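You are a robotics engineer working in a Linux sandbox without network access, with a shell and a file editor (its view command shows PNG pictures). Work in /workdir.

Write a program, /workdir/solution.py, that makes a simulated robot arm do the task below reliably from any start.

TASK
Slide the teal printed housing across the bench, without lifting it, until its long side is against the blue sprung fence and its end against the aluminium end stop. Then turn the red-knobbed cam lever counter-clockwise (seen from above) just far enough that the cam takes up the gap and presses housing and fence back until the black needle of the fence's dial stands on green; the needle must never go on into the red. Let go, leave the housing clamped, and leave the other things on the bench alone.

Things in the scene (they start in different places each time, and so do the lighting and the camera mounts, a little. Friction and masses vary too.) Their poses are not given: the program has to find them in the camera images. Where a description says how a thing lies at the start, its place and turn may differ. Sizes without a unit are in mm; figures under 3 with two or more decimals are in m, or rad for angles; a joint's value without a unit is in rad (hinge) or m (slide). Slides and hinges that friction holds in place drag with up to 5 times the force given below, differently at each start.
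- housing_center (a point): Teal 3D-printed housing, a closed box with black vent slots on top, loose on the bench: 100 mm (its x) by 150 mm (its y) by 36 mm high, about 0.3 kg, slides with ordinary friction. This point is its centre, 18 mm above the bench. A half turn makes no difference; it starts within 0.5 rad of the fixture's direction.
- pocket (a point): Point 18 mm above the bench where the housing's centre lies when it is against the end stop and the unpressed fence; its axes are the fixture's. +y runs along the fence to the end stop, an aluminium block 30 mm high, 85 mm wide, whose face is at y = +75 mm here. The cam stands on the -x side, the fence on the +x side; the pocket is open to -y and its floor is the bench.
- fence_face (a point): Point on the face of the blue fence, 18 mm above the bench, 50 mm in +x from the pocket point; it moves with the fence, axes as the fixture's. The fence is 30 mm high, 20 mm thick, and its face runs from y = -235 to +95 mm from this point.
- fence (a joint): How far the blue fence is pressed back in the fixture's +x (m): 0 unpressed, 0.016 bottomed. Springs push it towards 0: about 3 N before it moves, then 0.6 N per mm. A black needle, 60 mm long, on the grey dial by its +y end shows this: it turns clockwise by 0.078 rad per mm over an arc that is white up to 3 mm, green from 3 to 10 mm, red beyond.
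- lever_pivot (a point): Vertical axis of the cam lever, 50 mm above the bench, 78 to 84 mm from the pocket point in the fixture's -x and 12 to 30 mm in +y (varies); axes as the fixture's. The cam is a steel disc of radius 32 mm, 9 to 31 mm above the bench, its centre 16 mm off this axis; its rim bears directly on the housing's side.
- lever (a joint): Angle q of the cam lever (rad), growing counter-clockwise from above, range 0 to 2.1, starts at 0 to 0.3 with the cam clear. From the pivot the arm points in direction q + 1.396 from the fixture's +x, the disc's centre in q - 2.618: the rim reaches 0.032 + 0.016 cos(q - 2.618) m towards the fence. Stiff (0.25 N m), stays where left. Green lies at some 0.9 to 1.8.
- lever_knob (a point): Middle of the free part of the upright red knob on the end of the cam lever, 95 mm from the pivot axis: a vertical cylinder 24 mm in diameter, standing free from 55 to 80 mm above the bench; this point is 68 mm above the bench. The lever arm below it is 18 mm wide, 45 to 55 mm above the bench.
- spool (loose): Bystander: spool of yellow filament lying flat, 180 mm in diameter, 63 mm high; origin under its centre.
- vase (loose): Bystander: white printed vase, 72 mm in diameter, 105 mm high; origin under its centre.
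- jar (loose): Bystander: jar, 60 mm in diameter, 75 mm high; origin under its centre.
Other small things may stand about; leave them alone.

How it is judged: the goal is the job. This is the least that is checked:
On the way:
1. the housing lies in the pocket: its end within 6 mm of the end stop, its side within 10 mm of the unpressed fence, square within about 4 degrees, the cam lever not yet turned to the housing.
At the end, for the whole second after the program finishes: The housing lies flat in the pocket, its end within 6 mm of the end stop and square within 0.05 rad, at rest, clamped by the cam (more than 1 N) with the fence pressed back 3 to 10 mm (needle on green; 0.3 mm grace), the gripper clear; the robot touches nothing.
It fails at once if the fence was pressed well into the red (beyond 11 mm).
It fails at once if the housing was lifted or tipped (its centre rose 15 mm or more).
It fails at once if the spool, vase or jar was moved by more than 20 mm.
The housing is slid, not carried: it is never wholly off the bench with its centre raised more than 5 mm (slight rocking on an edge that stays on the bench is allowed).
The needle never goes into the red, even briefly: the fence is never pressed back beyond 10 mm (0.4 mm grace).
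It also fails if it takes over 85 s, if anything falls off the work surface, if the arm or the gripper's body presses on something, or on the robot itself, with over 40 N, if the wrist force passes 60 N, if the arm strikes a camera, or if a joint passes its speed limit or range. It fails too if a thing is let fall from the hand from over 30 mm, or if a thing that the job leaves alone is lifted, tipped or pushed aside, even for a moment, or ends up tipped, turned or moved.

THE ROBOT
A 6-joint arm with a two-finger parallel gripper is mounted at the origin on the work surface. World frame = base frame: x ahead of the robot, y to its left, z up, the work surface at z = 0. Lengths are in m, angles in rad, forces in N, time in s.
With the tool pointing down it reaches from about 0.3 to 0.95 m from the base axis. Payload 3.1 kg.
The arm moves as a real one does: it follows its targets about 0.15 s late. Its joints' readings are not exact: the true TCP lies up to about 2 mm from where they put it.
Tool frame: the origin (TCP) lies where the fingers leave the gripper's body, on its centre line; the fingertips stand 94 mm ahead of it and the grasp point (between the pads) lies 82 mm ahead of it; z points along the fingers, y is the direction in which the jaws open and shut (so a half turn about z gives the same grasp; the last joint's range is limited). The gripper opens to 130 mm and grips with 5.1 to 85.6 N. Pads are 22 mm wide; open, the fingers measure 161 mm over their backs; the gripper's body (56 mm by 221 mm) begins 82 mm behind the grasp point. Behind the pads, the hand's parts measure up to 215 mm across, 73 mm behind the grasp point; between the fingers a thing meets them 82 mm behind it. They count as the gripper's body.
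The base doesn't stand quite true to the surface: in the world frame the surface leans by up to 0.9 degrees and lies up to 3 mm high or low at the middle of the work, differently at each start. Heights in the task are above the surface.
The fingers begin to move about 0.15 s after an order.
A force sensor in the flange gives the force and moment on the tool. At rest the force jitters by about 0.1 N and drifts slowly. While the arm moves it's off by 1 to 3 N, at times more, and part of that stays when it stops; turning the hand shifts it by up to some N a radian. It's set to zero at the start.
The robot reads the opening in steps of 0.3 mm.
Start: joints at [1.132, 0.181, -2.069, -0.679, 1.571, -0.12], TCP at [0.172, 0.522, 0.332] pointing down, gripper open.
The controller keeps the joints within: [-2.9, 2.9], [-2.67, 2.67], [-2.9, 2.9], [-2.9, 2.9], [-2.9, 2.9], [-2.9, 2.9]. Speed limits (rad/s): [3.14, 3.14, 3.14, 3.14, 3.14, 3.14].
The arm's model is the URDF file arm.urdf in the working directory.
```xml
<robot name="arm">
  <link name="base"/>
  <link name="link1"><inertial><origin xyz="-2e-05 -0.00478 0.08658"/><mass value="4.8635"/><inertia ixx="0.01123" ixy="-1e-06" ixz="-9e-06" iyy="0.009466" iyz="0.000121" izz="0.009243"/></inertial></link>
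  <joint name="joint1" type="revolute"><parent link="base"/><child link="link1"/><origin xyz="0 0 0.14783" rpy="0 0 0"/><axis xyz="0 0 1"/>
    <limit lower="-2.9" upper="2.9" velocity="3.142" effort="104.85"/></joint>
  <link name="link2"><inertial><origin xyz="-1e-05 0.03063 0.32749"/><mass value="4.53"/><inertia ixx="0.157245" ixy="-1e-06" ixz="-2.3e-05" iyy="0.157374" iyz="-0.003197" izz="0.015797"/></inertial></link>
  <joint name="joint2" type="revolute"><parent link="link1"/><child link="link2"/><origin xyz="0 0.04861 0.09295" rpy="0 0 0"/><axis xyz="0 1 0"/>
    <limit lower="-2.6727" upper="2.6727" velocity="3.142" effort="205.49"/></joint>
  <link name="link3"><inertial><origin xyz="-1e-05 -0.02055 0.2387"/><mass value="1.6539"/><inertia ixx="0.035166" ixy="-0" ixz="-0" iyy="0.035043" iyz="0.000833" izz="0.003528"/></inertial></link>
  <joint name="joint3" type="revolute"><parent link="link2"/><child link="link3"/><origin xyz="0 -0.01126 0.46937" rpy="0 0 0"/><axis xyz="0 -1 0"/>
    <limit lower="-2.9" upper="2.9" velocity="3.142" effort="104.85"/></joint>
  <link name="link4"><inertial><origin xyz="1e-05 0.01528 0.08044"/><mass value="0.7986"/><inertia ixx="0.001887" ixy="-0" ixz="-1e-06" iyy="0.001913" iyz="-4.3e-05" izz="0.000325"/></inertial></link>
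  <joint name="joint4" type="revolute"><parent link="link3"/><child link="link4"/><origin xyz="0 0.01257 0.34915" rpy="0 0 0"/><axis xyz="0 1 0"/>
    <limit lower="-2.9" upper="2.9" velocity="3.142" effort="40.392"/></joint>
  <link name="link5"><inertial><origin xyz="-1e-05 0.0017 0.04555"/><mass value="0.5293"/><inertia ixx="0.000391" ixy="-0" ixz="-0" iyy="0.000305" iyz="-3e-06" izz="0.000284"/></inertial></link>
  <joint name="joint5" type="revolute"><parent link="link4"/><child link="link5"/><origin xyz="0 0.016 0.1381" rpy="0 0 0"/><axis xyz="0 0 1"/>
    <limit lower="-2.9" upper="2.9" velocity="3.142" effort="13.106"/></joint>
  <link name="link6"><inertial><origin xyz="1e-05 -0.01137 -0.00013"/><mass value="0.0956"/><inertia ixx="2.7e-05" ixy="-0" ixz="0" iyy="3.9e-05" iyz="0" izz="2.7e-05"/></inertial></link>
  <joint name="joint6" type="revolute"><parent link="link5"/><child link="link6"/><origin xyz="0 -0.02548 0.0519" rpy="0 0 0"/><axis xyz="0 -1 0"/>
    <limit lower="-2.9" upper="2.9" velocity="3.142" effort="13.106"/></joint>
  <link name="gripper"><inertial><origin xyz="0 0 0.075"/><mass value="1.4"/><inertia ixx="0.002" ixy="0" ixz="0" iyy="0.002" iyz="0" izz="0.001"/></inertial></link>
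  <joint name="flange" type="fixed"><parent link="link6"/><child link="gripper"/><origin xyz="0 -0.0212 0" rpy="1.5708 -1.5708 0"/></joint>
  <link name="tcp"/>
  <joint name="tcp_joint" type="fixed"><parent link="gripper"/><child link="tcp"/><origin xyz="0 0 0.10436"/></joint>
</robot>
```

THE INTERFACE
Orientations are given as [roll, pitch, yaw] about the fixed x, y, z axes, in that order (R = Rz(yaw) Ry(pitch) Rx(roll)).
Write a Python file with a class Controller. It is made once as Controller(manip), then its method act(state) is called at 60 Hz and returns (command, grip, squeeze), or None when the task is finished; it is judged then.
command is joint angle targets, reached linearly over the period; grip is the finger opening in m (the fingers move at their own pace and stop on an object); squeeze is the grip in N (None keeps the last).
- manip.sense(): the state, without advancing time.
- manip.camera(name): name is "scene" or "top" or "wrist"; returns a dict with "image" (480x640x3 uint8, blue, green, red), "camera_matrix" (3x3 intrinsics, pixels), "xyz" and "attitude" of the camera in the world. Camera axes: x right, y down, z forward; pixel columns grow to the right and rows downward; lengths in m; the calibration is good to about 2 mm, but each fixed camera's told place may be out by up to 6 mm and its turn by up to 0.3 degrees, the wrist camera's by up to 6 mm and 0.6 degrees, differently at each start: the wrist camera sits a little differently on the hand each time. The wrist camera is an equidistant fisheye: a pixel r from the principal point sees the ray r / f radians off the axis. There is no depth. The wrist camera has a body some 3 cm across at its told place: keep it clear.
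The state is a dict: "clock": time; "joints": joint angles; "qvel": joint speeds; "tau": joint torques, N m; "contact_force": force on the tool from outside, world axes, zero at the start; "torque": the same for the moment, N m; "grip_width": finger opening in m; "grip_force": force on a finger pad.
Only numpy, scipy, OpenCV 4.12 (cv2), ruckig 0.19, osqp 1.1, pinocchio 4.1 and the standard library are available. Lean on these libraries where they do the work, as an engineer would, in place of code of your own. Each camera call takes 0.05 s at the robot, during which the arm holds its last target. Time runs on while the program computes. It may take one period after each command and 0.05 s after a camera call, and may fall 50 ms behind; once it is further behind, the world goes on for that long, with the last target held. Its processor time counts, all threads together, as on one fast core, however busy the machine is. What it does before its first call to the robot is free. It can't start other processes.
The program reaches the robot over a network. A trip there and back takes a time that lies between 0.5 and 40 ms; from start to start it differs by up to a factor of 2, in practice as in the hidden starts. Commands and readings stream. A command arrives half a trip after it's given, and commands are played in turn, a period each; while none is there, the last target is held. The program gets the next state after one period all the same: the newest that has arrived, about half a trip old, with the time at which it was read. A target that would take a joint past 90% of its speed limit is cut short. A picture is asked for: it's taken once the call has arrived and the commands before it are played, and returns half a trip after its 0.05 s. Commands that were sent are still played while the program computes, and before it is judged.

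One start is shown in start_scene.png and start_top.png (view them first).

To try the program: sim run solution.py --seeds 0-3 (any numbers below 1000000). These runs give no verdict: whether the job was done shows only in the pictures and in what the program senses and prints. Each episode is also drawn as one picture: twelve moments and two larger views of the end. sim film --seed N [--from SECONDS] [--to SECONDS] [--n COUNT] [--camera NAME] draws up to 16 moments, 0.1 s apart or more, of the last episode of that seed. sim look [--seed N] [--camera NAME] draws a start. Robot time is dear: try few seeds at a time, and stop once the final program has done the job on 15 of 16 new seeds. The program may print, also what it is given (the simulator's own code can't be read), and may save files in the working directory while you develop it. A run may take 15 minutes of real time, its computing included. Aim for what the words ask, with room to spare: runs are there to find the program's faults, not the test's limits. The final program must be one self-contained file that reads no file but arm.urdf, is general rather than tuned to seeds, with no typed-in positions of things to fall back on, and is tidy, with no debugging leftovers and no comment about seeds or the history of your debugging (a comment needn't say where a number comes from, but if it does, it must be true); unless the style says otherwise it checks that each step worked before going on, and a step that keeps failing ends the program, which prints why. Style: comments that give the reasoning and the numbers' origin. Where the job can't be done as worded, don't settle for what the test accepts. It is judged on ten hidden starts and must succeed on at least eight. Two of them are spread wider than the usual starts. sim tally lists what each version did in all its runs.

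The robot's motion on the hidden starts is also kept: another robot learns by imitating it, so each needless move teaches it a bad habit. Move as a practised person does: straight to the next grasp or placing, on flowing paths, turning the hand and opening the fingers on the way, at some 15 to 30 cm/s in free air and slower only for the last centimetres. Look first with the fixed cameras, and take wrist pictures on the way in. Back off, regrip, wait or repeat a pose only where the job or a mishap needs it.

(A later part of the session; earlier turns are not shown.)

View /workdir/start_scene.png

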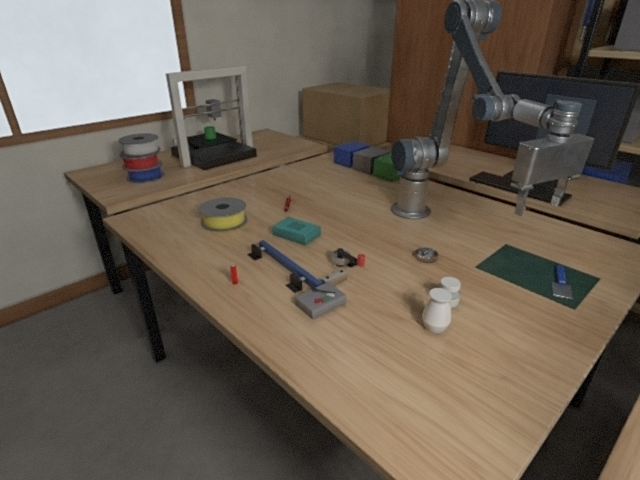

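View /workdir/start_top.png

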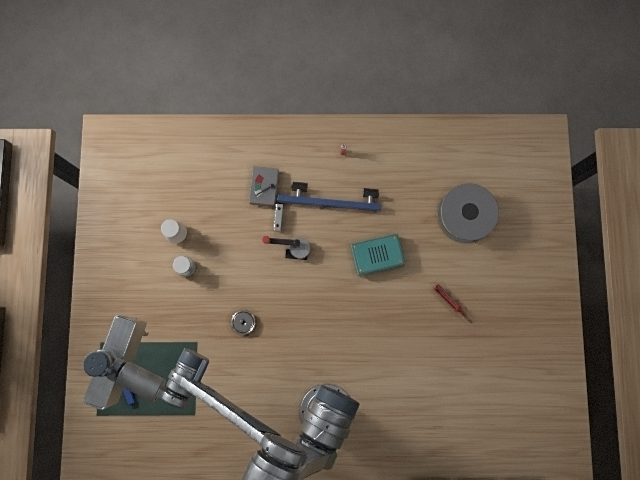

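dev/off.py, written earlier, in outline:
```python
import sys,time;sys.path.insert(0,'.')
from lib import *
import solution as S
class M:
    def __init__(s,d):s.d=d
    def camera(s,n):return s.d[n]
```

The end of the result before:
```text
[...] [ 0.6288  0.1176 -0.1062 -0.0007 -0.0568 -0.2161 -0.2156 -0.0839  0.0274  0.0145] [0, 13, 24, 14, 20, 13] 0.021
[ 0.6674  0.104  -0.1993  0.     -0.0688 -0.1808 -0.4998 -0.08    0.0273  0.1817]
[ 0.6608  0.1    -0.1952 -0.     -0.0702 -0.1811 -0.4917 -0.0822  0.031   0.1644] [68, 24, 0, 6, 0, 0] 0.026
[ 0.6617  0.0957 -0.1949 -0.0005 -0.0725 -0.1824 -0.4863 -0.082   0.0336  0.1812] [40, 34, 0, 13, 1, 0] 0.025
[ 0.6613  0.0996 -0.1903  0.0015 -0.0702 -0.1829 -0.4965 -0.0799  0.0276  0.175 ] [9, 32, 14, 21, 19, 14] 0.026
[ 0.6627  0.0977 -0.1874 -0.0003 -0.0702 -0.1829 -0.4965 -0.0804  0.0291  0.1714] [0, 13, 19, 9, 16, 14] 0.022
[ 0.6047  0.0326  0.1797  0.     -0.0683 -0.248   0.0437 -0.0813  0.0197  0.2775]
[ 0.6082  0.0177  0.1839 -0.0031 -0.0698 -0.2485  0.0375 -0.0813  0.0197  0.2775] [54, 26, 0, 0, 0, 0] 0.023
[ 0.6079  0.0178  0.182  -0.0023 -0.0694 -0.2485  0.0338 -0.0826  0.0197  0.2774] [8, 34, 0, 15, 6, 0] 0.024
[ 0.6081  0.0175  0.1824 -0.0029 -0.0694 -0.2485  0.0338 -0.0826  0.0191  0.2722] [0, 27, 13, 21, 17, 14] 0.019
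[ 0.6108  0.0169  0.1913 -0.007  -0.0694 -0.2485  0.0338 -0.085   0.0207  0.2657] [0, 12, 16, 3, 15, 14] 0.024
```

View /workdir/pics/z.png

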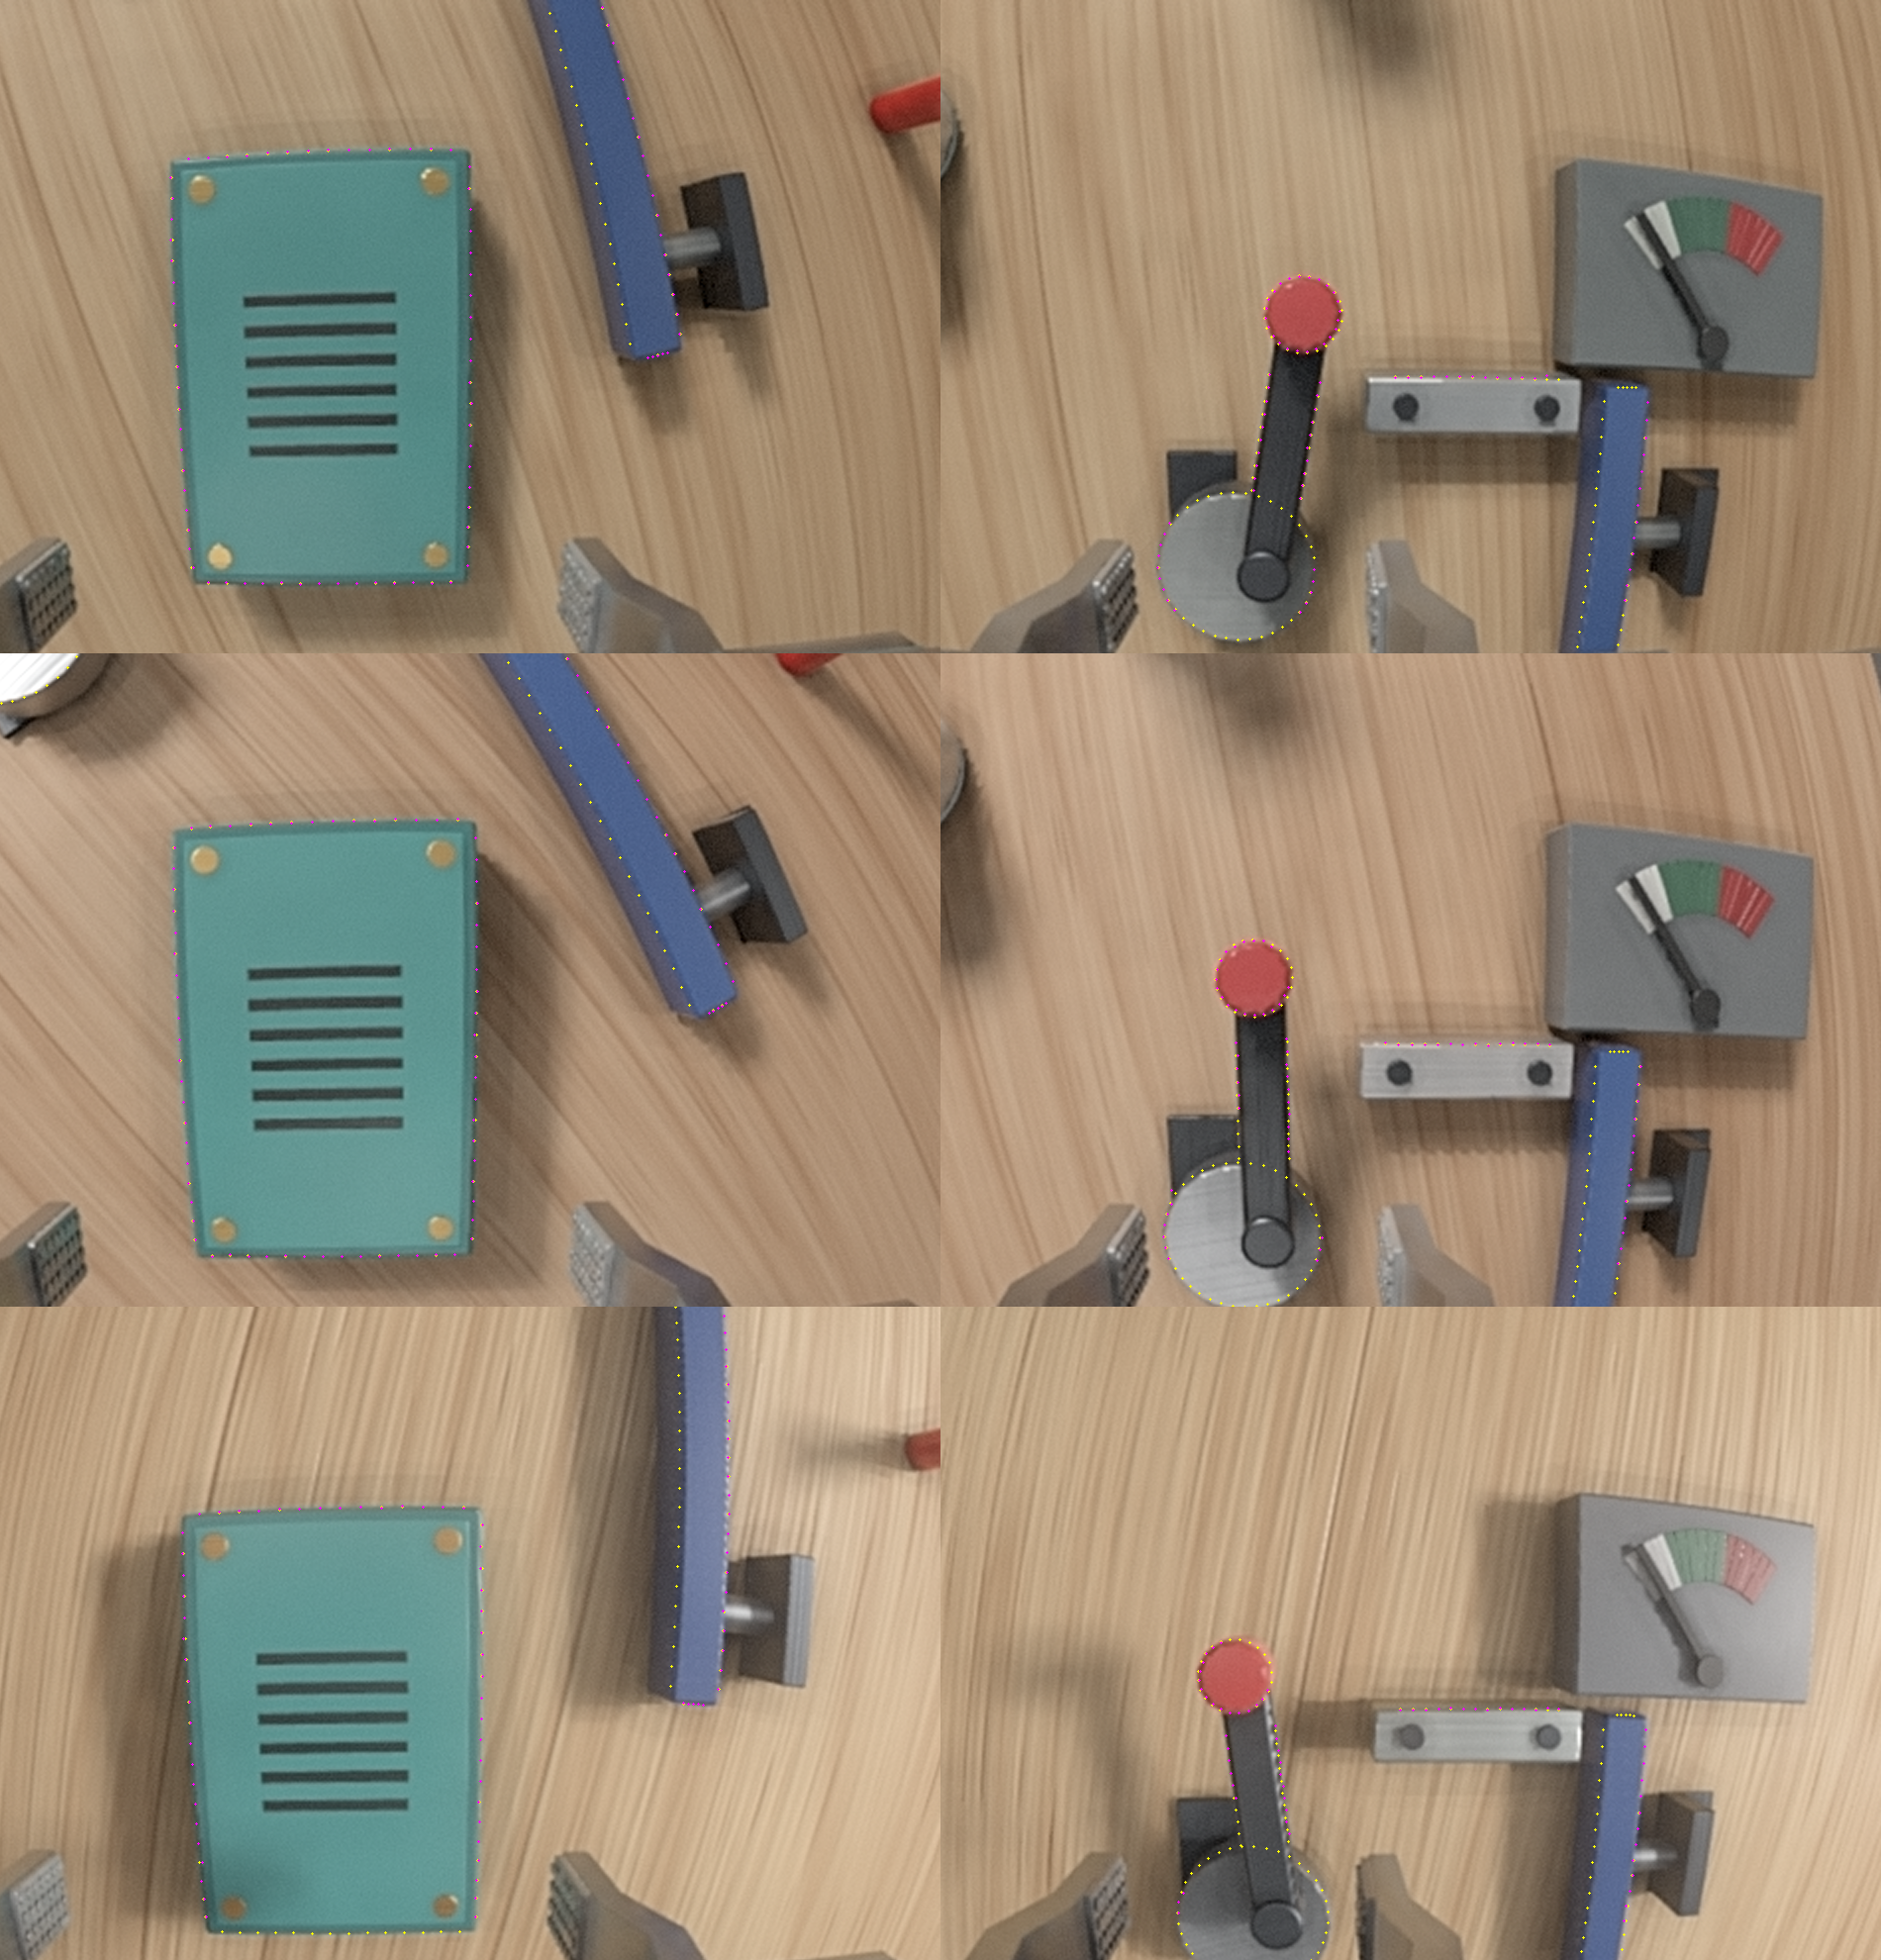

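```bash
cd /workdir; cat > dev/tail.py <<'E'

import pickle as _p
_Base=Controller
class _Spy:
    def __init__(s,m,c): s.m=m;s.c=c;s.pics=[]
    def sense(s): return s.m.sense()
    def camera(s,n):
        d=s.m.camera(n);s.pics.append((n,len(s.c.log),d,None if s.c.layout is None else s.c.layout.values.copy(),s.c.mount.copy()));return d
class Controller(_Base):
    def __init__(s,m):
        s.log=[];s.spy=_Spy(m,s);super().__init__(s.spy)
    def act(s,st):
        r=super().act(st)
        g=s.job.gi_yieldfrom
        s.log.append((g.__name__ if g else '',st,s.target.copy(),s.opening,s.layout.values.copy() if s.layout else None,s.give.copy()))
        if r is None:
            for _ in range(3): s.spy.m.camera('top')
            for n in('top','scene','wrist'): s.spy.camera(n)
            nm='data/run_%.4f.pkl'%s.spy.pics[0][2]['xyz'][2]
            print(nm);_p.dump((s.log,s.spy.pics),open(nm,'wb'))
        return r
E
cat > dev/go.sh <<'E'
cat solution.py dev/tail.py > dev/logged.py; sim run dev/logged.py --seeds $1
E
cat > dev/show.py <<'E'
from off import *
L,P=pickle.load(open(sys.argv[1],'rb'));k=int(sys.argv[2])
pk=[l for l in L if l[0]=='push_home'];pk=(pk[0] if pk else L[-1])[4][:3]
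def F(h):
    r=S.relative(pk,S.planar(h));return '%7.1f %7.1f %6.1f %6.3f'%(r[0]*1e3,r[1]*1e3,h[2]*1e3,r[2])
for i,(n,s,t,o,lay,g) in enumerate(L):
    for p in P:
        if p[1]==i: print('  PIC',p[0],'->',lay,p[4])
    if i%k==0 and i>130:
        f=s['contact_force'];print('%-8s %5.2f T %s | H %s | F %5.1f %5.1f %5.1f | w %5.1f %4.1f'%(n[:8],s['clock'],F(t),F(tip(s['joints'])),*S.turned(f[:2],-pk[2]),f[2],s['grip_width']*1e3,s['grip_force']))
out=[]
for n,i,d,lay,m in P:
    if n=='wrist':
        v=S.View(M({n:d}),n);j=min(i,len(L)-1);out.append(draw(v,S.Layout(L[j][4]),ALL,1))
for n,i,d,lay,m in P[-3:-1]: out.append(cv2.resize(d['image'][130:340,180:460],(640,480),interpolation=cv2.INTER_CUBIC))
while len(out)%3:out.append(out[0]*0)
cv2.imwrite('pics/z.png',np.vstack([np.hstack(out[i:i+3]) for i in range(0,len(out),3)]))
E
sh dev/go.sh 1; python dev/show.py $(ls -t data/run*|head -1) 5
```

View /workdir/pics/z.png

```text
seed 1: ran (15.96 s)
  peaks (forces smoothed over 0.04 s; joint_speed as a share of its limit): {'wrist_N': 25.45, 'joint_speed': 0.44}
  printed:
    Stopped: the hand met an unexpected force of 25 N.
    data/run_1.9159.pkl
seed 1 drawn, picture: /workdir/pics/film_12_1.png
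1 run
  PIC top -> [ 0.6047  0.0326  0.1797  0.     -0.0683 -0.248   0.0437 -0.0813  0.0197  0.2775] [0. 0.]
  PIC scene -> [ 0.6047  0.0326  0.1797  0.     -0.0683 -0.248   0.0437 -0.0813  0.0197  0.2775] [0. 0.]
grip_hou  2.37 T  -174.0    39.6  206.8 -0.163 | H  -189.2    84.5  209.2 -0.189 | F   1.9   1.6   0.2 | w 129.9  0.0
grip_hou  2.45 T  -167.0    17.5  205.3 -0.150 | H  -182.2    62.5  207.8 -0.175 | F   1.3   0.8   0.1 | w 129.9  0.0
grip_hou  2.53 T  -160.0    -4.7  203.7 -0.136 | H  -175.2    40.4  206.4 -0.161 | F   1.2   2.5   0.0 | w 129.9  0.0
grip_hou  2.62 T  -153.0   -26.9  202.1 -0.122 | H  -168.2    18.3  204.9 -0.147 | F   2.5   1.8   1.2 | w 129.9  0.0
grip_hou  2.70 T  -146.0   -49.0  200.4 -0.108 | H  -161.2    -3.8  203.4 -0.133 | F   1.3   1.3   0.6 | w 129.9  0.0
grip_hou  2.78 T  -139.0   -71.2  198.6 -0.094 | H  -154.2   -25.9  201.8 -0.119 | F   1.8   2.4   1.2 | w 129.9  0.0
grip_hou  2.87 T  -132.0   -93.3  196.7 -0.080 | H  -147.2   -48.0  200.1 -0.105 | F   1.9   2.6   0.1 | w 129.9  0.0
grip_hou  2.95 T  -125.1  -115.4  194.7 -0.066 | H  -140.2   -70.1  198.3 -0.091 | F   0.5   1.5   0.3 | w 129.9  0.0
grip_hou  3.03 T  -118.1  -137.6  192.6 -0.052 | H  -132.9   -92.4  196.8 -0.077 | F   2.4   1.7  -0.5 | w 129.9  0.0
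grip_hou  3.12 T  -111.1  -159.7  190.3 -0.038 | H  -125.4  -114.8  195.3 -0.064 | F   2.8   1.5   0.5 | w 129.9  0.0
grip_hou  3.20 T  -104.2  -181.7  187.8 -0.025 | H  -118.4  -137.0  193.2 -0.050 | F   3.0   1.9  -0.6 | w 129.9  0.0
grip_hou  3.28 T   -97.2  -203.8  184.9 -0.011 | H  -111.4  -159.1  190.8 -0.036 | F   2.4   2.5  -0.4 | w 129.9  0.0
grip_hou  3.37 T   -90.3  -225.8  181.6  0.003 | H  -104.4  -181.2  188.3 -0.022 | F   1.2   2.4  -0.3 | w 129.9  0.0
grip_hou  3.45 T   -83.4  -247.7  177.6  0.017 | H   -97.5  -203.2  185.4 -0.008 | F   2.1   2.7   0.7 | w 129.9  0.0
grip_hou  3.53 T   -76.6  -269.2  171.9  0.030 | H   -90.5  -225.3  182.0  0.006 | F   0.2   2.6  -0.4 | w 129.9  0.0
grip_hou  3.62 T   -70.7  -288.0  160.3  0.042 | H   -83.6  -247.2  177.7  0.019 | F   2.4   1.7  -0.6 | w 129.9  0.0
grip_hou  3.70 T   -70.1  -289.7  137.5  0.043 | H   -77.3  -268.6  170.9  0.031 | F   3.2   1.1   1.1 | w 129.9  0.0
grip_hou  3.78 T   -70.1  -289.7  117.2  0.043 | H   -75.5  -284.4  156.4  0.035 | F   2.6  -0.1   1.9 | w 129.9  0.0
  PIC wrist -> [ 0.6083  0.0177  0.1843 -0.0037 -0.07   -0.2484  0.0386 -0.0813  0.0197  0.2775] [0. 0.]
grip_hou  3.92 T   -70.1  -289.7  101.7  0.043 | H   -72.7  -291.7  125.3  0.041 | F   2.3   1.6  -2.0 | w 129.9  0.0
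grip_hou  4.01 T   -70.1  -291.3   90.7  0.043 | H   -72.6  -292.4  112.9  0.042 | F   1.9   2.8  -0.3 | w 129.9  0.0
grip_hou  4.09 T   -69.9  -296.5   82.3  0.043 | H   -71.8  -293.2  102.7  0.042 | F   2.3   2.2  -0.3 | w 129.9  0.0
grip_hou  4.17 T   -69.8  -302.4   73.4  0.043 | H   -70.6  -294.3   92.7  0.043 | F   2.6   2.1   0.4 | w 129.9  0.0
grip_hou  4.26 T   -69.7  -305.5   62.5  0.043 | H   -70.5  -296.5   82.4  0.045 | F   2.0   1.7   0.5 | w 129.9  0.0
grip_hou  4.34 T   -69.7  -305.7   51.7  0.043 | H   -70.6  -300.6   72.0  0.044 | F   2.3   2.1   0.2 | w 129.9  0.0
grip_hou  4.42 T   -69.7  -305.7   40.8  0.043 | H   -71.4  -305.1   61.7  0.041 | F   1.7   0.7   0.8 | w 129.9  0.0
grip_hou  4.51 T   -69.7  -305.7   30.0  0.043 | H   -70.6  -307.0   51.6  0.041 | F   2.1   2.4   0.1 | w 129.9  0.0
grip_hou  4.59 T   -69.7  -305.7   20.6  0.043 | H   -69.1  -307.5   41.6  0.041 | F   2.1   1.5   0.9 | w 129.9  0.0
grip_hou  4.67 T   -69.7  -305.7   15.4  0.043 | H   -69.7  -307.4   30.7  0.041 | F   2.4   1.5  -0.4 | w 129.9  0.0
grip_hou  4.76 T   -69.7  -305.7   14.2  0.043 | H   -70.2  -307.0   21.9  0.041 | F   2.4   1.7  -0.2 | w 129.9  0.0
grip_hou  4.84 T   -69.7  -305.7   14.2  0.043 | H   -70.4  -306.8   17.0  0.041 | F   2.5   1.9  -0.1 | w 129.9  0.0
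grip_hou  4.92 T   -69.7  -305.7   14.2  0.043 | H   -70.1  -306.7   15.3  0.042 | F   1.9   1.9  -0.1 | w 129.9  0.0
grip_hou  5.01 T   -69.7  -305.7   14.2  0.043 | H   -69.8  -306.5   14.8  0.042 | F   2.0   1.9   0.1 | w 125.2  0.0
grip_hou  5.09 T   -69.7  -305.7   14.2  0.043 | H   -69.5  -306.2   14.7  0.042 | F   5.8  -2.9  -3.3 | w 104.7  2.2
  PIC wrist -> [ 0.6114  0.0184  0.1802 -0.0022 -0.0132 -0.13   -0.1    -0.0813  0.0197  0.2775] [0. 0.]
slide_to  5.23 T   -69.6  -305.5   13.9  0.042 | H   -69.3  -305.9   14.7  0.038 | F   3.0   2.2   1.4 | w 100.0 14.0
slide_to  5.32 T   -68.4  -302.7   13.6  0.039 | H   -69.2  -305.9   14.7  0.039 | F   1.8   2.3   3.2 | w 100.0 14.0
slide_to  5.40 T   -65.4  -295.6   13.4  0.031 | H   -69.1  -305.9   14.8  0.040 | F   2.3  -0.1   3.3 | w 100.0 14.0
slide_to  5.48 T   -61.0  -285.5   13.2  0.020 | H   -67.8  -303.1   14.7  0.035 | F  -0.1  -1.0   6.8 | w 100.0 14.0
slide_to  5.57 T   -56.5  -274.8   13.5  0.008 | H   -64.3  -296.8   14.6  0.026 | F   1.4  -1.6  11.6 | w 100.0 14.0
slide_to  5.65 T   -51.9  -264.1   14.0 -0.004 | H   -60.0  -287.8   14.5  0.022 | F   1.0  -1.8  10.3 | w 100.0 14.0
slide_to  5.73 T   -47.3  -253.5   14.6 -0.016 | H   -55.7  -277.4   14.5  0.011 | F   0.7  -0.6  10.4 | w 100.0 14.0
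slide_to  5.82 T   -42.7  -242.8   15.1 -0.028 | H   -51.3  -266.4   14.5 -0.002 | F   0.4  -0.8   7.8 | w 100.0 14.0
slide_to  5.90 T   -38.2  -232.1   15.4 -0.040 | H   -47.0  -255.4   14.5 -0.018 | F   0.2  -0.3   7.0 | w 100.0 14.0
slide_to  5.98 T   -33.6  -221.5   15.5 -0.052 | H   -42.7  -244.5   14.5 -0.030 | F  -0.6  -1.3   5.7 | w 100.0 14.0
slide_to  6.07 T   -29.0  -210.8   15.6 -0.064 | H   -38.3  -233.6   14.5 -0.042 | F   1.3  -1.2   6.0 | w 100.0 14.0
slide_to  6.15 T   -24.5  -200.3   15.7 -0.076 | H   -33.8  -222.8   14.4 -0.054 | F   1.0  -0.4   5.0 | w 100.0 14.0
slide_to  6.23 T   -21.0  -192.1   15.7 -0.085 | H   -29.3  -212.0   14.4 -0.065 | F   1.0   0.4   4.6 | w 100.0 14.0
slide_to  6.32 T   -19.3  -188.1   15.7 -0.090 | H   -25.1  -202.0   14.4 -0.076 | F   0.8   0.3   4.1 | w 100.0 14.0
slide_to  6.40 T   -19.0  -187.4   15.6 -0.091 | H   -22.0  -194.2   14.3 -0.083 | F   1.2   1.0   4.0 | w 100.0 14.0
slide_to  6.48 T   -19.0  -187.4   15.6 -0.091 | H   -20.3  -189.4   14.3 -0.087 | F   2.0   0.1   1.9 | w 100.0 14.0
slide_to  6.57 T   -19.0  -187.4   15.6 -0.091 | H   -19.7  -187.6   14.3 -0.088 | F   2.0   1.0   0.9 | w 100.0 14.0
push_hom  6.65 T   -19.0  -187.4   15.6 -0.091 | H   -19.9  -187.3   14.2 -0.090 | F   2.0   1.5  -0.1 | w 106.1  0.0
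push_hom  6.73 T   -19.2  -189.0   15.6 -0.091 | H   -19.8  -187.2   14.5 -0.091 | F   1.7   1.3   0.2 | w 109.2  0.0
push_hom  6.82 T   -19.7  -194.8   15.4 -0.092 | H   -19.7  -187.2   14.6 -0.091 | F   2.1   1.4   0.1 | w 109.8  0.0
push_hom  6.90 T   -20.7  -204.4   15.3 -0.095 | H   -19.5  -187.5   14.8 -0.088 | F   1.4   1.7  -0.9 | w 110.0  0.0
push_hom  6.98 T   -21.7  -214.7   15.1 -0.097 | H   -18.5  -192.6   16.2 -0.088 | F   1.4   1.8   0.1 | w 110.0  0.0
push_hom  7.07 T   -22.5  -222.3   15.0 -0.099 | H   -19.3  -202.8   16.7 -0.092 | F   1.8   1.2   0.3 | w 110.0  0.0
push_hom  7.15 T   -22.8  -225.2   14.9 -0.100 | H   -20.9  -213.2   16.3 -0.097 | F   2.2   2.7  -0.1 | w 110.0  0.0
push_hom  7.23 T   -22.8  -225.5   14.9 -0.100 | H   -23.6  -223.1   15.9 -0.102 | F   1.2  -0.2  -0.5 | w 110.0  0.0
push_hom  7.32 T   -22.8  -225.5   14.9 -0.100 | H   -23.8  -225.8   15.4 -0.102 | F   1.3   1.0   0.5 | w 101.6  0.0
push_hom  7.40 T   -22.8  -225.4   14.9 -0.100 | H   -23.7  -226.4   15.2 -0.102 | F   1.9   1.4   0.2 | w  79.8  0.0
push_hom  7.48 T   -22.5  -223.2   14.9 -0.100 | H   -23.5  -226.3   15.0 -0.101 | F   1.4   1.9   0.1 | w  61.0  0.0
push_hom  7.57 T   -21.5  -216.9   14.9 -0.098 | H   -23.3  -226.0   15.0 -0.101 | F   0.9   1.3   0.2 | w  56.8  0.0
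push_hom  7.65 T   -19.8  -208.8   14.9 -0.094 | H   -22.3  -223.4   14.9 -0.101 | F   1.7  -0.3   0.7 | w  56.3  0.0
push_hom  7.73 T   -17.9  -200.7   14.9 -0.087 | H   -21.5  -216.8   13.6 -0.098 | F   1.6   0.7   0.4 | w  56.0  0.0
push_hom  7.82 T   -15.7  -192.7   14.9 -0.079 | H   -20.0  -209.1   13.3 -0.092 | F   0.8   0.1   0.3 | w  56.0  0.8
push_hom  7.90 T   -13.3  -184.8   14.9 -0.070 | H   -18.1  -200.8   13.5 -0.082 | F   1.3   0.6  -0.7 | w  56.0  0.4
push_hom  7.98 T   -10.9  -176.9   14.9 -0.060 | H   -15.7  -192.6   13.9 -0.075 | F   1.5   0.4  -0.0 | w  56.0  0.4
push_hom  8.07 T    -8.3  -169.0   14.9 -0.049 | H   -13.2  -184.5   14.3 -0.067 | F   1.1   1.7  -0.7 | w  56.0  0.4
push_hom  8.15 T    -5.8  -161.1   14.9 -0.039 | H   -10.7  -176.6   14.6 -0.057 | F   1.8   0.4  -0.5 | w  56.0  0.4
push_hom  8.23 T    -3.4  -153.2   14.9 -0.028 | H    -8.2  -168.7   14.7 -0.047 | F   1.5   1.3  -1.2 | w  56.0  0.4
push_hom  8.32 T    -1.2  -145.3   14.9 -0.018 | H    -5.7  -160.8   14.8 -0.037 | F   1.4   0.4  -0.9 | w  56.0  0.4
push_hom  8.40 T     0.6  -137.2   14.9 -0.011 | H    -3.3  -152.9   14.9 -0.027 | F   2.3   0.7  -0.6 | w  56.0  0.4
push_hom  8.48 T     1.8  -128.9   14.9 -0.005 | H    -1.2  -144.9   14.9 -0.018 | F   2.5   0.8  -1.0 | w  56.0  0.4
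push_hom  8.57 T     2.4  -120.6   14.9 -0.003 | H     0.4  -136.8   14.9 -0.011 | F   1.7   0.5  -1.2 | w  56.0  0.4
push_hom  8.65 T     2.7  -112.3   14.9 -0.001 | H     1.6  -128.6   14.9 -0.006 | F   1.8   0.6  -1.0 | w  56.0  0.4
push_hom  8.73 T     2.9  -104.0   14.9 -0.000 | H     2.2  -120.4   14.9 -0.003 | F   1.6   0.2  -0.5 | w  56.0  0.6
push_hom  8.82 T     3.0   -97.2   14.9 -0.000 | H     2.6  -112.2   14.9 -0.002 | F   0.8  -0.4   0.2 | w  56.0  0.6
push_hom  8.90 T     3.0   -94.7   14.9 -0.000 | H     2.8  -104.3   14.9 -0.001 | F   0.7   0.4  -0.3 | w  56.0  0.6
push_hom  8.98 T     3.0   -95.6   14.9 -0.000 | H     3.0   -98.4   14.9  0.000 | F   1.1   1.1  -0.2 | w  56.0  0.6
push_hom  9.07 T     3.0   -96.5   14.9 -0.000 | H     3.3   -95.2   14.9  0.002 | F   1.3   1.0   0.0 | w  56.0  0.5
push_hom  9.15 T     3.0   -95.4   14.9 -0.000 | H     3.5   -94.7   14.9  0.002 | F   2.0   0.8   0.1 | w  56.0  0.2
push_hom  9.23 T     3.0   -93.9   14.9 -0.000 | H     3.5   -95.0   15.0  0.001 | F   2.2   1.6   0.2 | w  56.0  0.0
push_hom  9.32 T     3.0   -92.4   14.9 -0.000 | H     3.1   -95.3   15.0 -0.001 | F   2.0   2.1  -0.1 | w  56.0  0.0
push_hom  9.40 T     3.0   -90.9   14.9 -0.000 | H     2.8   -94.7   15.0 -0.002 | F   1.4   0.1  -0.5 | w  56.0  0.4
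push_hom  9.48 T     3.0   -89.4   14.9 -0.000 | H     2.8   -93.2   15.0 -0.002 | F   2.1   0.4  -0.1 | w  56.0  0.5
push_hom  9.57 T     3.0   -87.9   14.9 -0.000 | H     2.9   -91.6   15.0 -0.001 | F   2.0   0.4   0.3 | w  56.0  0.5
push_hom  9.65 T     3.0   -86.4   14.9 -0.000 | H     2.9   -89.9   14.9 -0.001 | F   1.8   0.1   0.6 | w  56.0  0.6
push_hom  9.73 T     3.0   -84.9   14.9 -0.000 | H     2.9   -88.3   14.9 -0.001 | F   1.3   0.4   1.0 | w  56.0  0.7
push_hom  9.82 T     3.0   -83.4   14.9 -0.000 | H     2.9   -86.7   14.9 -0.000 | F   0.8   0.1   1.0 | w  56.0  0.7
push_hom  9.90 T     3.0   -81.9   14.9 -0.000 | H     2.9   -85.1   14.9 -0.000 | F   0.4   0.1   0.5 | w  56.0  0.8
push_hom  9.98 T     3.0   -80.4   14.9 -0.000 | H     2.9   -83.6   14.9 -0.000 | F   0.8   0.1   0.3 | w  56.0  0.8
push_hom 10.07 T     3.0   -78.9   14.9 -0.000 | H     2.9   -83.0   15.0 -0.001 | F   2.4  -4.5  -1.7 | w  56.0  3.0
grip_kno 10.15 T     3.0   -83.1   15.2 -0.000 | H     2.9   -83.0   15.2 -0.001 | F   2.2  -7.5  -1.1 | w  56.0  4.7
grip_kno 10.23 T     3.0   -84.3   18.0 -0.000 | H     2.9   -83.0   15.2 -0.002 | F   2.4  -5.4  -1.2 | w  56.0  3.3
grip_kno 10.32 T     2.8   -85.7   25.6 -0.001 | H     2.8   -83.0   16.0 -0.001 | F   3.0  -2.3  -2.1 | w  56.0  1.9
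grip_kno 10.40 T     2.2   -85.7   38.2 -0.004 | H     1.9   -83.2   19.1 -0.005 | F   3.1  -1.2  -3.6 | w  56.0  1.4
grip_kno 10.48 T     0.3   -82.7   54.6 -0.012 | H     1.4   -83.3   26.9 -0.004 | F   2.8   0.3  -1.9 | w  56.0  0.6
grip_kno 10.57 T    -3.0   -76.0   71.2 -0.027 | H     1.1   -82.9   40.0 -0.007 | F   2.2   1.9  -1.9 | w  56.0  0.0
grip_kno 10.65 T    -7.6   -66.1   85.7 -0.049 | H     0.6   -80.9   56.4 -0.018 | F   3.2   0.9  -0.7 | w  56.0  0.0
grip_kno 10.73 T   -13.4   -53.4   97.3 -0.076 | H    -1.6   -74.8   72.9 -0.034 | F   2.1   0.8  -0.1 | w  56.0  0.0
grip_kno 10.82 T   -20.1   -39.1  106.0 -0.107 | H    -6.1   -65.1   86.9 -0.056 | F   1.7   2.1   0.3 | w  56.0  0.0
grip_kno 10.90 T   -27.2   -23.8  112.5 -0.139 | H   -11.7   -52.8   98.4 -0.082 | F   2.1   1.2   1.0 | w  56.0  0.0
grip_kno 10.98 T   -34.4    -8.1  117.4 -0.173 | H   -18.2   -38.6  107.2 -0.112 | F   2.0   0.5   0.8 | w  56.0  0.0
grip_kno 11.07 T   -41.9     7.9  121.1 -0.207 | H   -25.2   -23.5  113.9 -0.144 | F   0.9   1.0   0.8 | w  56.0  0.0
grip_kno 11.15 T   -49.3    24.1  123.7 -0.241 | H   -32.5    -7.8  119.0 -0.177 | F   2.3   0.5   0.1 | w  56.0  0.0
grip_kno 11.23 T   -56.9    40.3  125.4 -0.276 | H   -40.5     8.4  122.2 -0.211 | F   1.6   1.3   0.7 | w  56.0  0.0
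  PIC wrist -> [ 0.6096  0.0212  0.1839 -0.0026 -0.0002 -0.0001 -0.0023 -0.0824  0.0193  0.2731] [0.003 0.   ]
grip_kno 11.38 T   -64.5    56.7  126.0 -0.311 | H   -52.3    36.2  125.7 -0.259 | F   1.2   2.2   0.4 | w  56.0  0.0
grip_kno 11.46 T   -72.5    73.5  125.3 -0.346 | H   -57.6    46.0  126.7 -0.286 | F   1.8   0.3   0.3 | w  56.0  0.0
grip_kno 11.54 T   -80.9    90.5  122.6 -0.381 | H   -64.2    58.9  126.9 -0.318 | F   0.3   0.6   0.4 | w  56.0  0.0
grip_kno 11.62 T   -88.5   106.0  115.0 -0.412 | H   -71.7    74.7  125.9 -0.351 | F   0.9  -0.3   0.3 | w  56.0  0.0
grip_kno 11.71 T   -92.5   114.4   99.6 -0.430 | H   -79.3    91.4  122.4 -0.382 | F   0.3  -0.8  -0.2 | w  56.0  0.0
grip_kno 11.79 T   -93.4   116.3   83.7 -0.434 | H   -84.8   107.2  114.7 -0.406 | F   0.5   1.1   1.8 | w  56.0  0.0
grip_kno 11.88 T   -93.5   116.6   72.2 -0.435 | H   -88.9   114.8  101.0 -0.422 | F  -0.2   1.7   0.7 | w  56.0  0.0
grip_kno 11.96 T   -93.5   116.6   65.2 -0.435 | H   -90.9   118.1   87.3 -0.429 | F   0.9   0.5   0.4 | w  56.0  0.0
grip_kno 12.04 T   -93.5   116.6   62.1 -0.435 | H   -91.8   119.3   76.5 -0.433 | F   1.0   0.3  -0.3 | w  56.0  0.0
grip_kno 12.12 T   -93.5   116.6   61.7 -0.435 | H   -92.2   119.5   69.5 -0.434 | F   1.0   0.5  -0.8 | w  56.0  0.0
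grip_kno 12.21 T   -93.5   116.6   61.7 -0.435 | H   -92.4   118.9   65.8 -0.434 | F   0.6   0.7   0.3 | w  56.0  0.0
grip_kno 12.29 T   -93.5   116.6   61.7 -0.435 | H   -92.6   118.6   64.0 -0.434 | F   0.6   0.4   0.9 | w  56.0  0.0
grip_kno 12.38 T   -93.5   116.6   61.7 -0.435 | H   -92.9   118.4   63.1 -0.434 | F   0.2   0.2   0.2 | w  44.0  0.0
clamp    12.46 T   -93.5   116.6   61.7 -0.435 | H   -92.8   117.7   62.8 -0.432 | F   4.9   3.2  -1.5 | w  23.5 29.9
clamp    12.54 T   -94.2   116.5   61.7 -0.427 | H   -92.8   117.7   62.7 -0.431 | F   0.0   1.0   4.3 | w  23.5 30.0
clamp    12.62 T   -97.5   116.1   61.7 -0.392 | H   -92.8   117.7   62.7 -0.431 | F   2.6   3.2   3.6 | w  23.5 30.0
clamp    12.71 T  -104.1   114.9   61.7 -0.322 | H   -93.7   117.6   62.7 -0.416 | F   4.8   4.3   5.7 | w  23.5 30.1
clamp    12.79 T  -112.6   112.6   61.7 -0.229 | H   -96.9   117.1   62.6 -0.375 | F   2.6   5.5  12.2 | w  23.5 30.1
clamp    12.88 T  -121.2   109.4   61.7 -0.132 | H  -103.2   115.9   62.7 -0.307 | F   2.1   6.3  13.9 | w  23.5 30.1
clamp    12.96 T  -129.5   105.4   61.7 -0.036 | H  -110.9   113.7   62.7 -0.223 | F   1.9   7.9  16.7 | w  23.5 30.1
clamp    13.04 T  -137.3   100.6   61.7  0.061 | H  -119.1   110.7   62.8 -0.130 | F   0.0   8.8  18.2 | w  23.5 30.1
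clamp    13.12 T  -144.7    95.2   61.7  0.158 | H  -127.3   106.7   62.9 -0.035 | F  -0.1   9.7  20.2 | w  23.5 30.1
clamp    13.21 T  -151.5    89.1   61.7  0.254 | H  -135.1   101.9   62.9  0.061 | F  -0.9   9.7  22.4 | w  23.5 30.1
clamp    13.29 T  -157.8    82.3   61.7  0.351 | H  -142.4    96.4   63.0  0.157 | F  -1.7  10.1  22.4 | w  23.5 30.1
let_go   13.38 T  -163.3    75.0   61.7  0.448 | H  -149.3    90.2   63.0  0.254 | F  -2.4  10.5  23.7 | w  23.5 30.1
let_go   13.46 T  -163.3    75.0   61.7  0.448 | H  -155.3    83.5   63.1  0.347 | F  -2.9   8.8  24.1 | w  23.5 30.1
let_go   13.54 T  -163.3    75.0   61.7  0.448 | H  -158.7    78.9   63.2  0.405 | F   6.1   6.1  11.1 | w  24.1  8.8
let_go   13.62 T  -163.3    75.0   61.8  0.448 | H  -162.3    74.8   61.7  0.435 | F   3.7   3.9  -0.0 | w  39.2  0.0
let_go   13.71 T  -163.3    75.0   64.1  0.448 | H  -163.4    73.4   61.3  0.442 | F   2.9   4.5  -0.4 | w  46.2  0.0
let_go   13.79 T  -163.3    75.0   70.9  0.448 | H  -163.4    74.6   61.8  0.446 | F   4.1   4.0  -0.9 | w  47.3  0.0
let_go   13.88 T  -163.3    75.0   82.3  0.448 | H  -165.1    74.7   64.5  0.446 | F   3.0   3.7  -1.4 | w  47.6  0.0
let_go   13.96 T  -163.3    75.0   96.2  0.448 | H  -165.5    74.5   71.6  0.447 | F   2.7   4.7  -0.7 | w  47.6  0.0
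let_go   14.04 T  -163.3    75.0  108.9  0.448 | H  -165.3    74.5   82.5  0.447 | F   3.3   3.4  -0.2 | w  47.6  0.0
let_go   14.12 T  -163.3    75.0  117.4  0.448 | H  -164.9    74.5   95.1  0.447 | F   3.0   4.1  -0.1 | w  47.6  0.0
let_go   14.21 T  -163.3    75.0  121.2  0.448 | H  -164.5    74.7  106.5  0.448 | F   3.1   3.7   0.9 | w  47.6  0.0
let_go   14.29 T  -163.3    75.0  121.7  0.448 | H  -164.5    75.6  114.4  0.450 | F   2.7   5.1   1.0 | w  47.6  0.0
```

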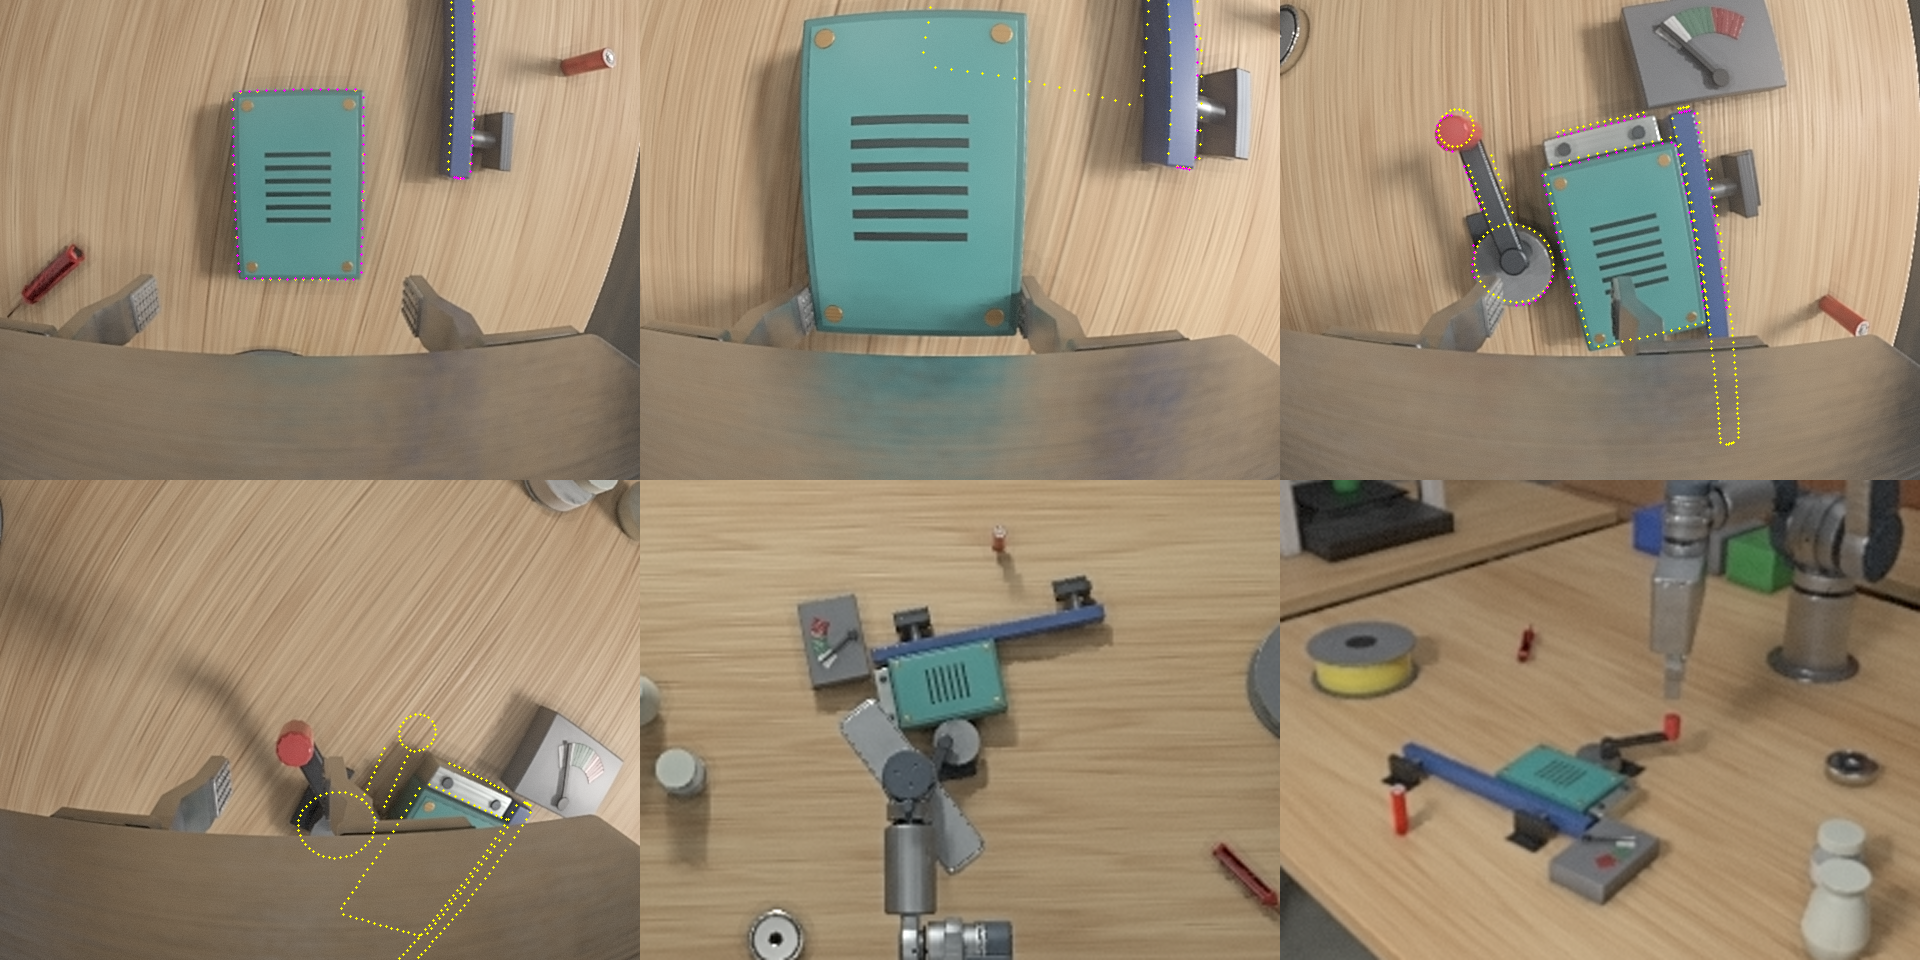

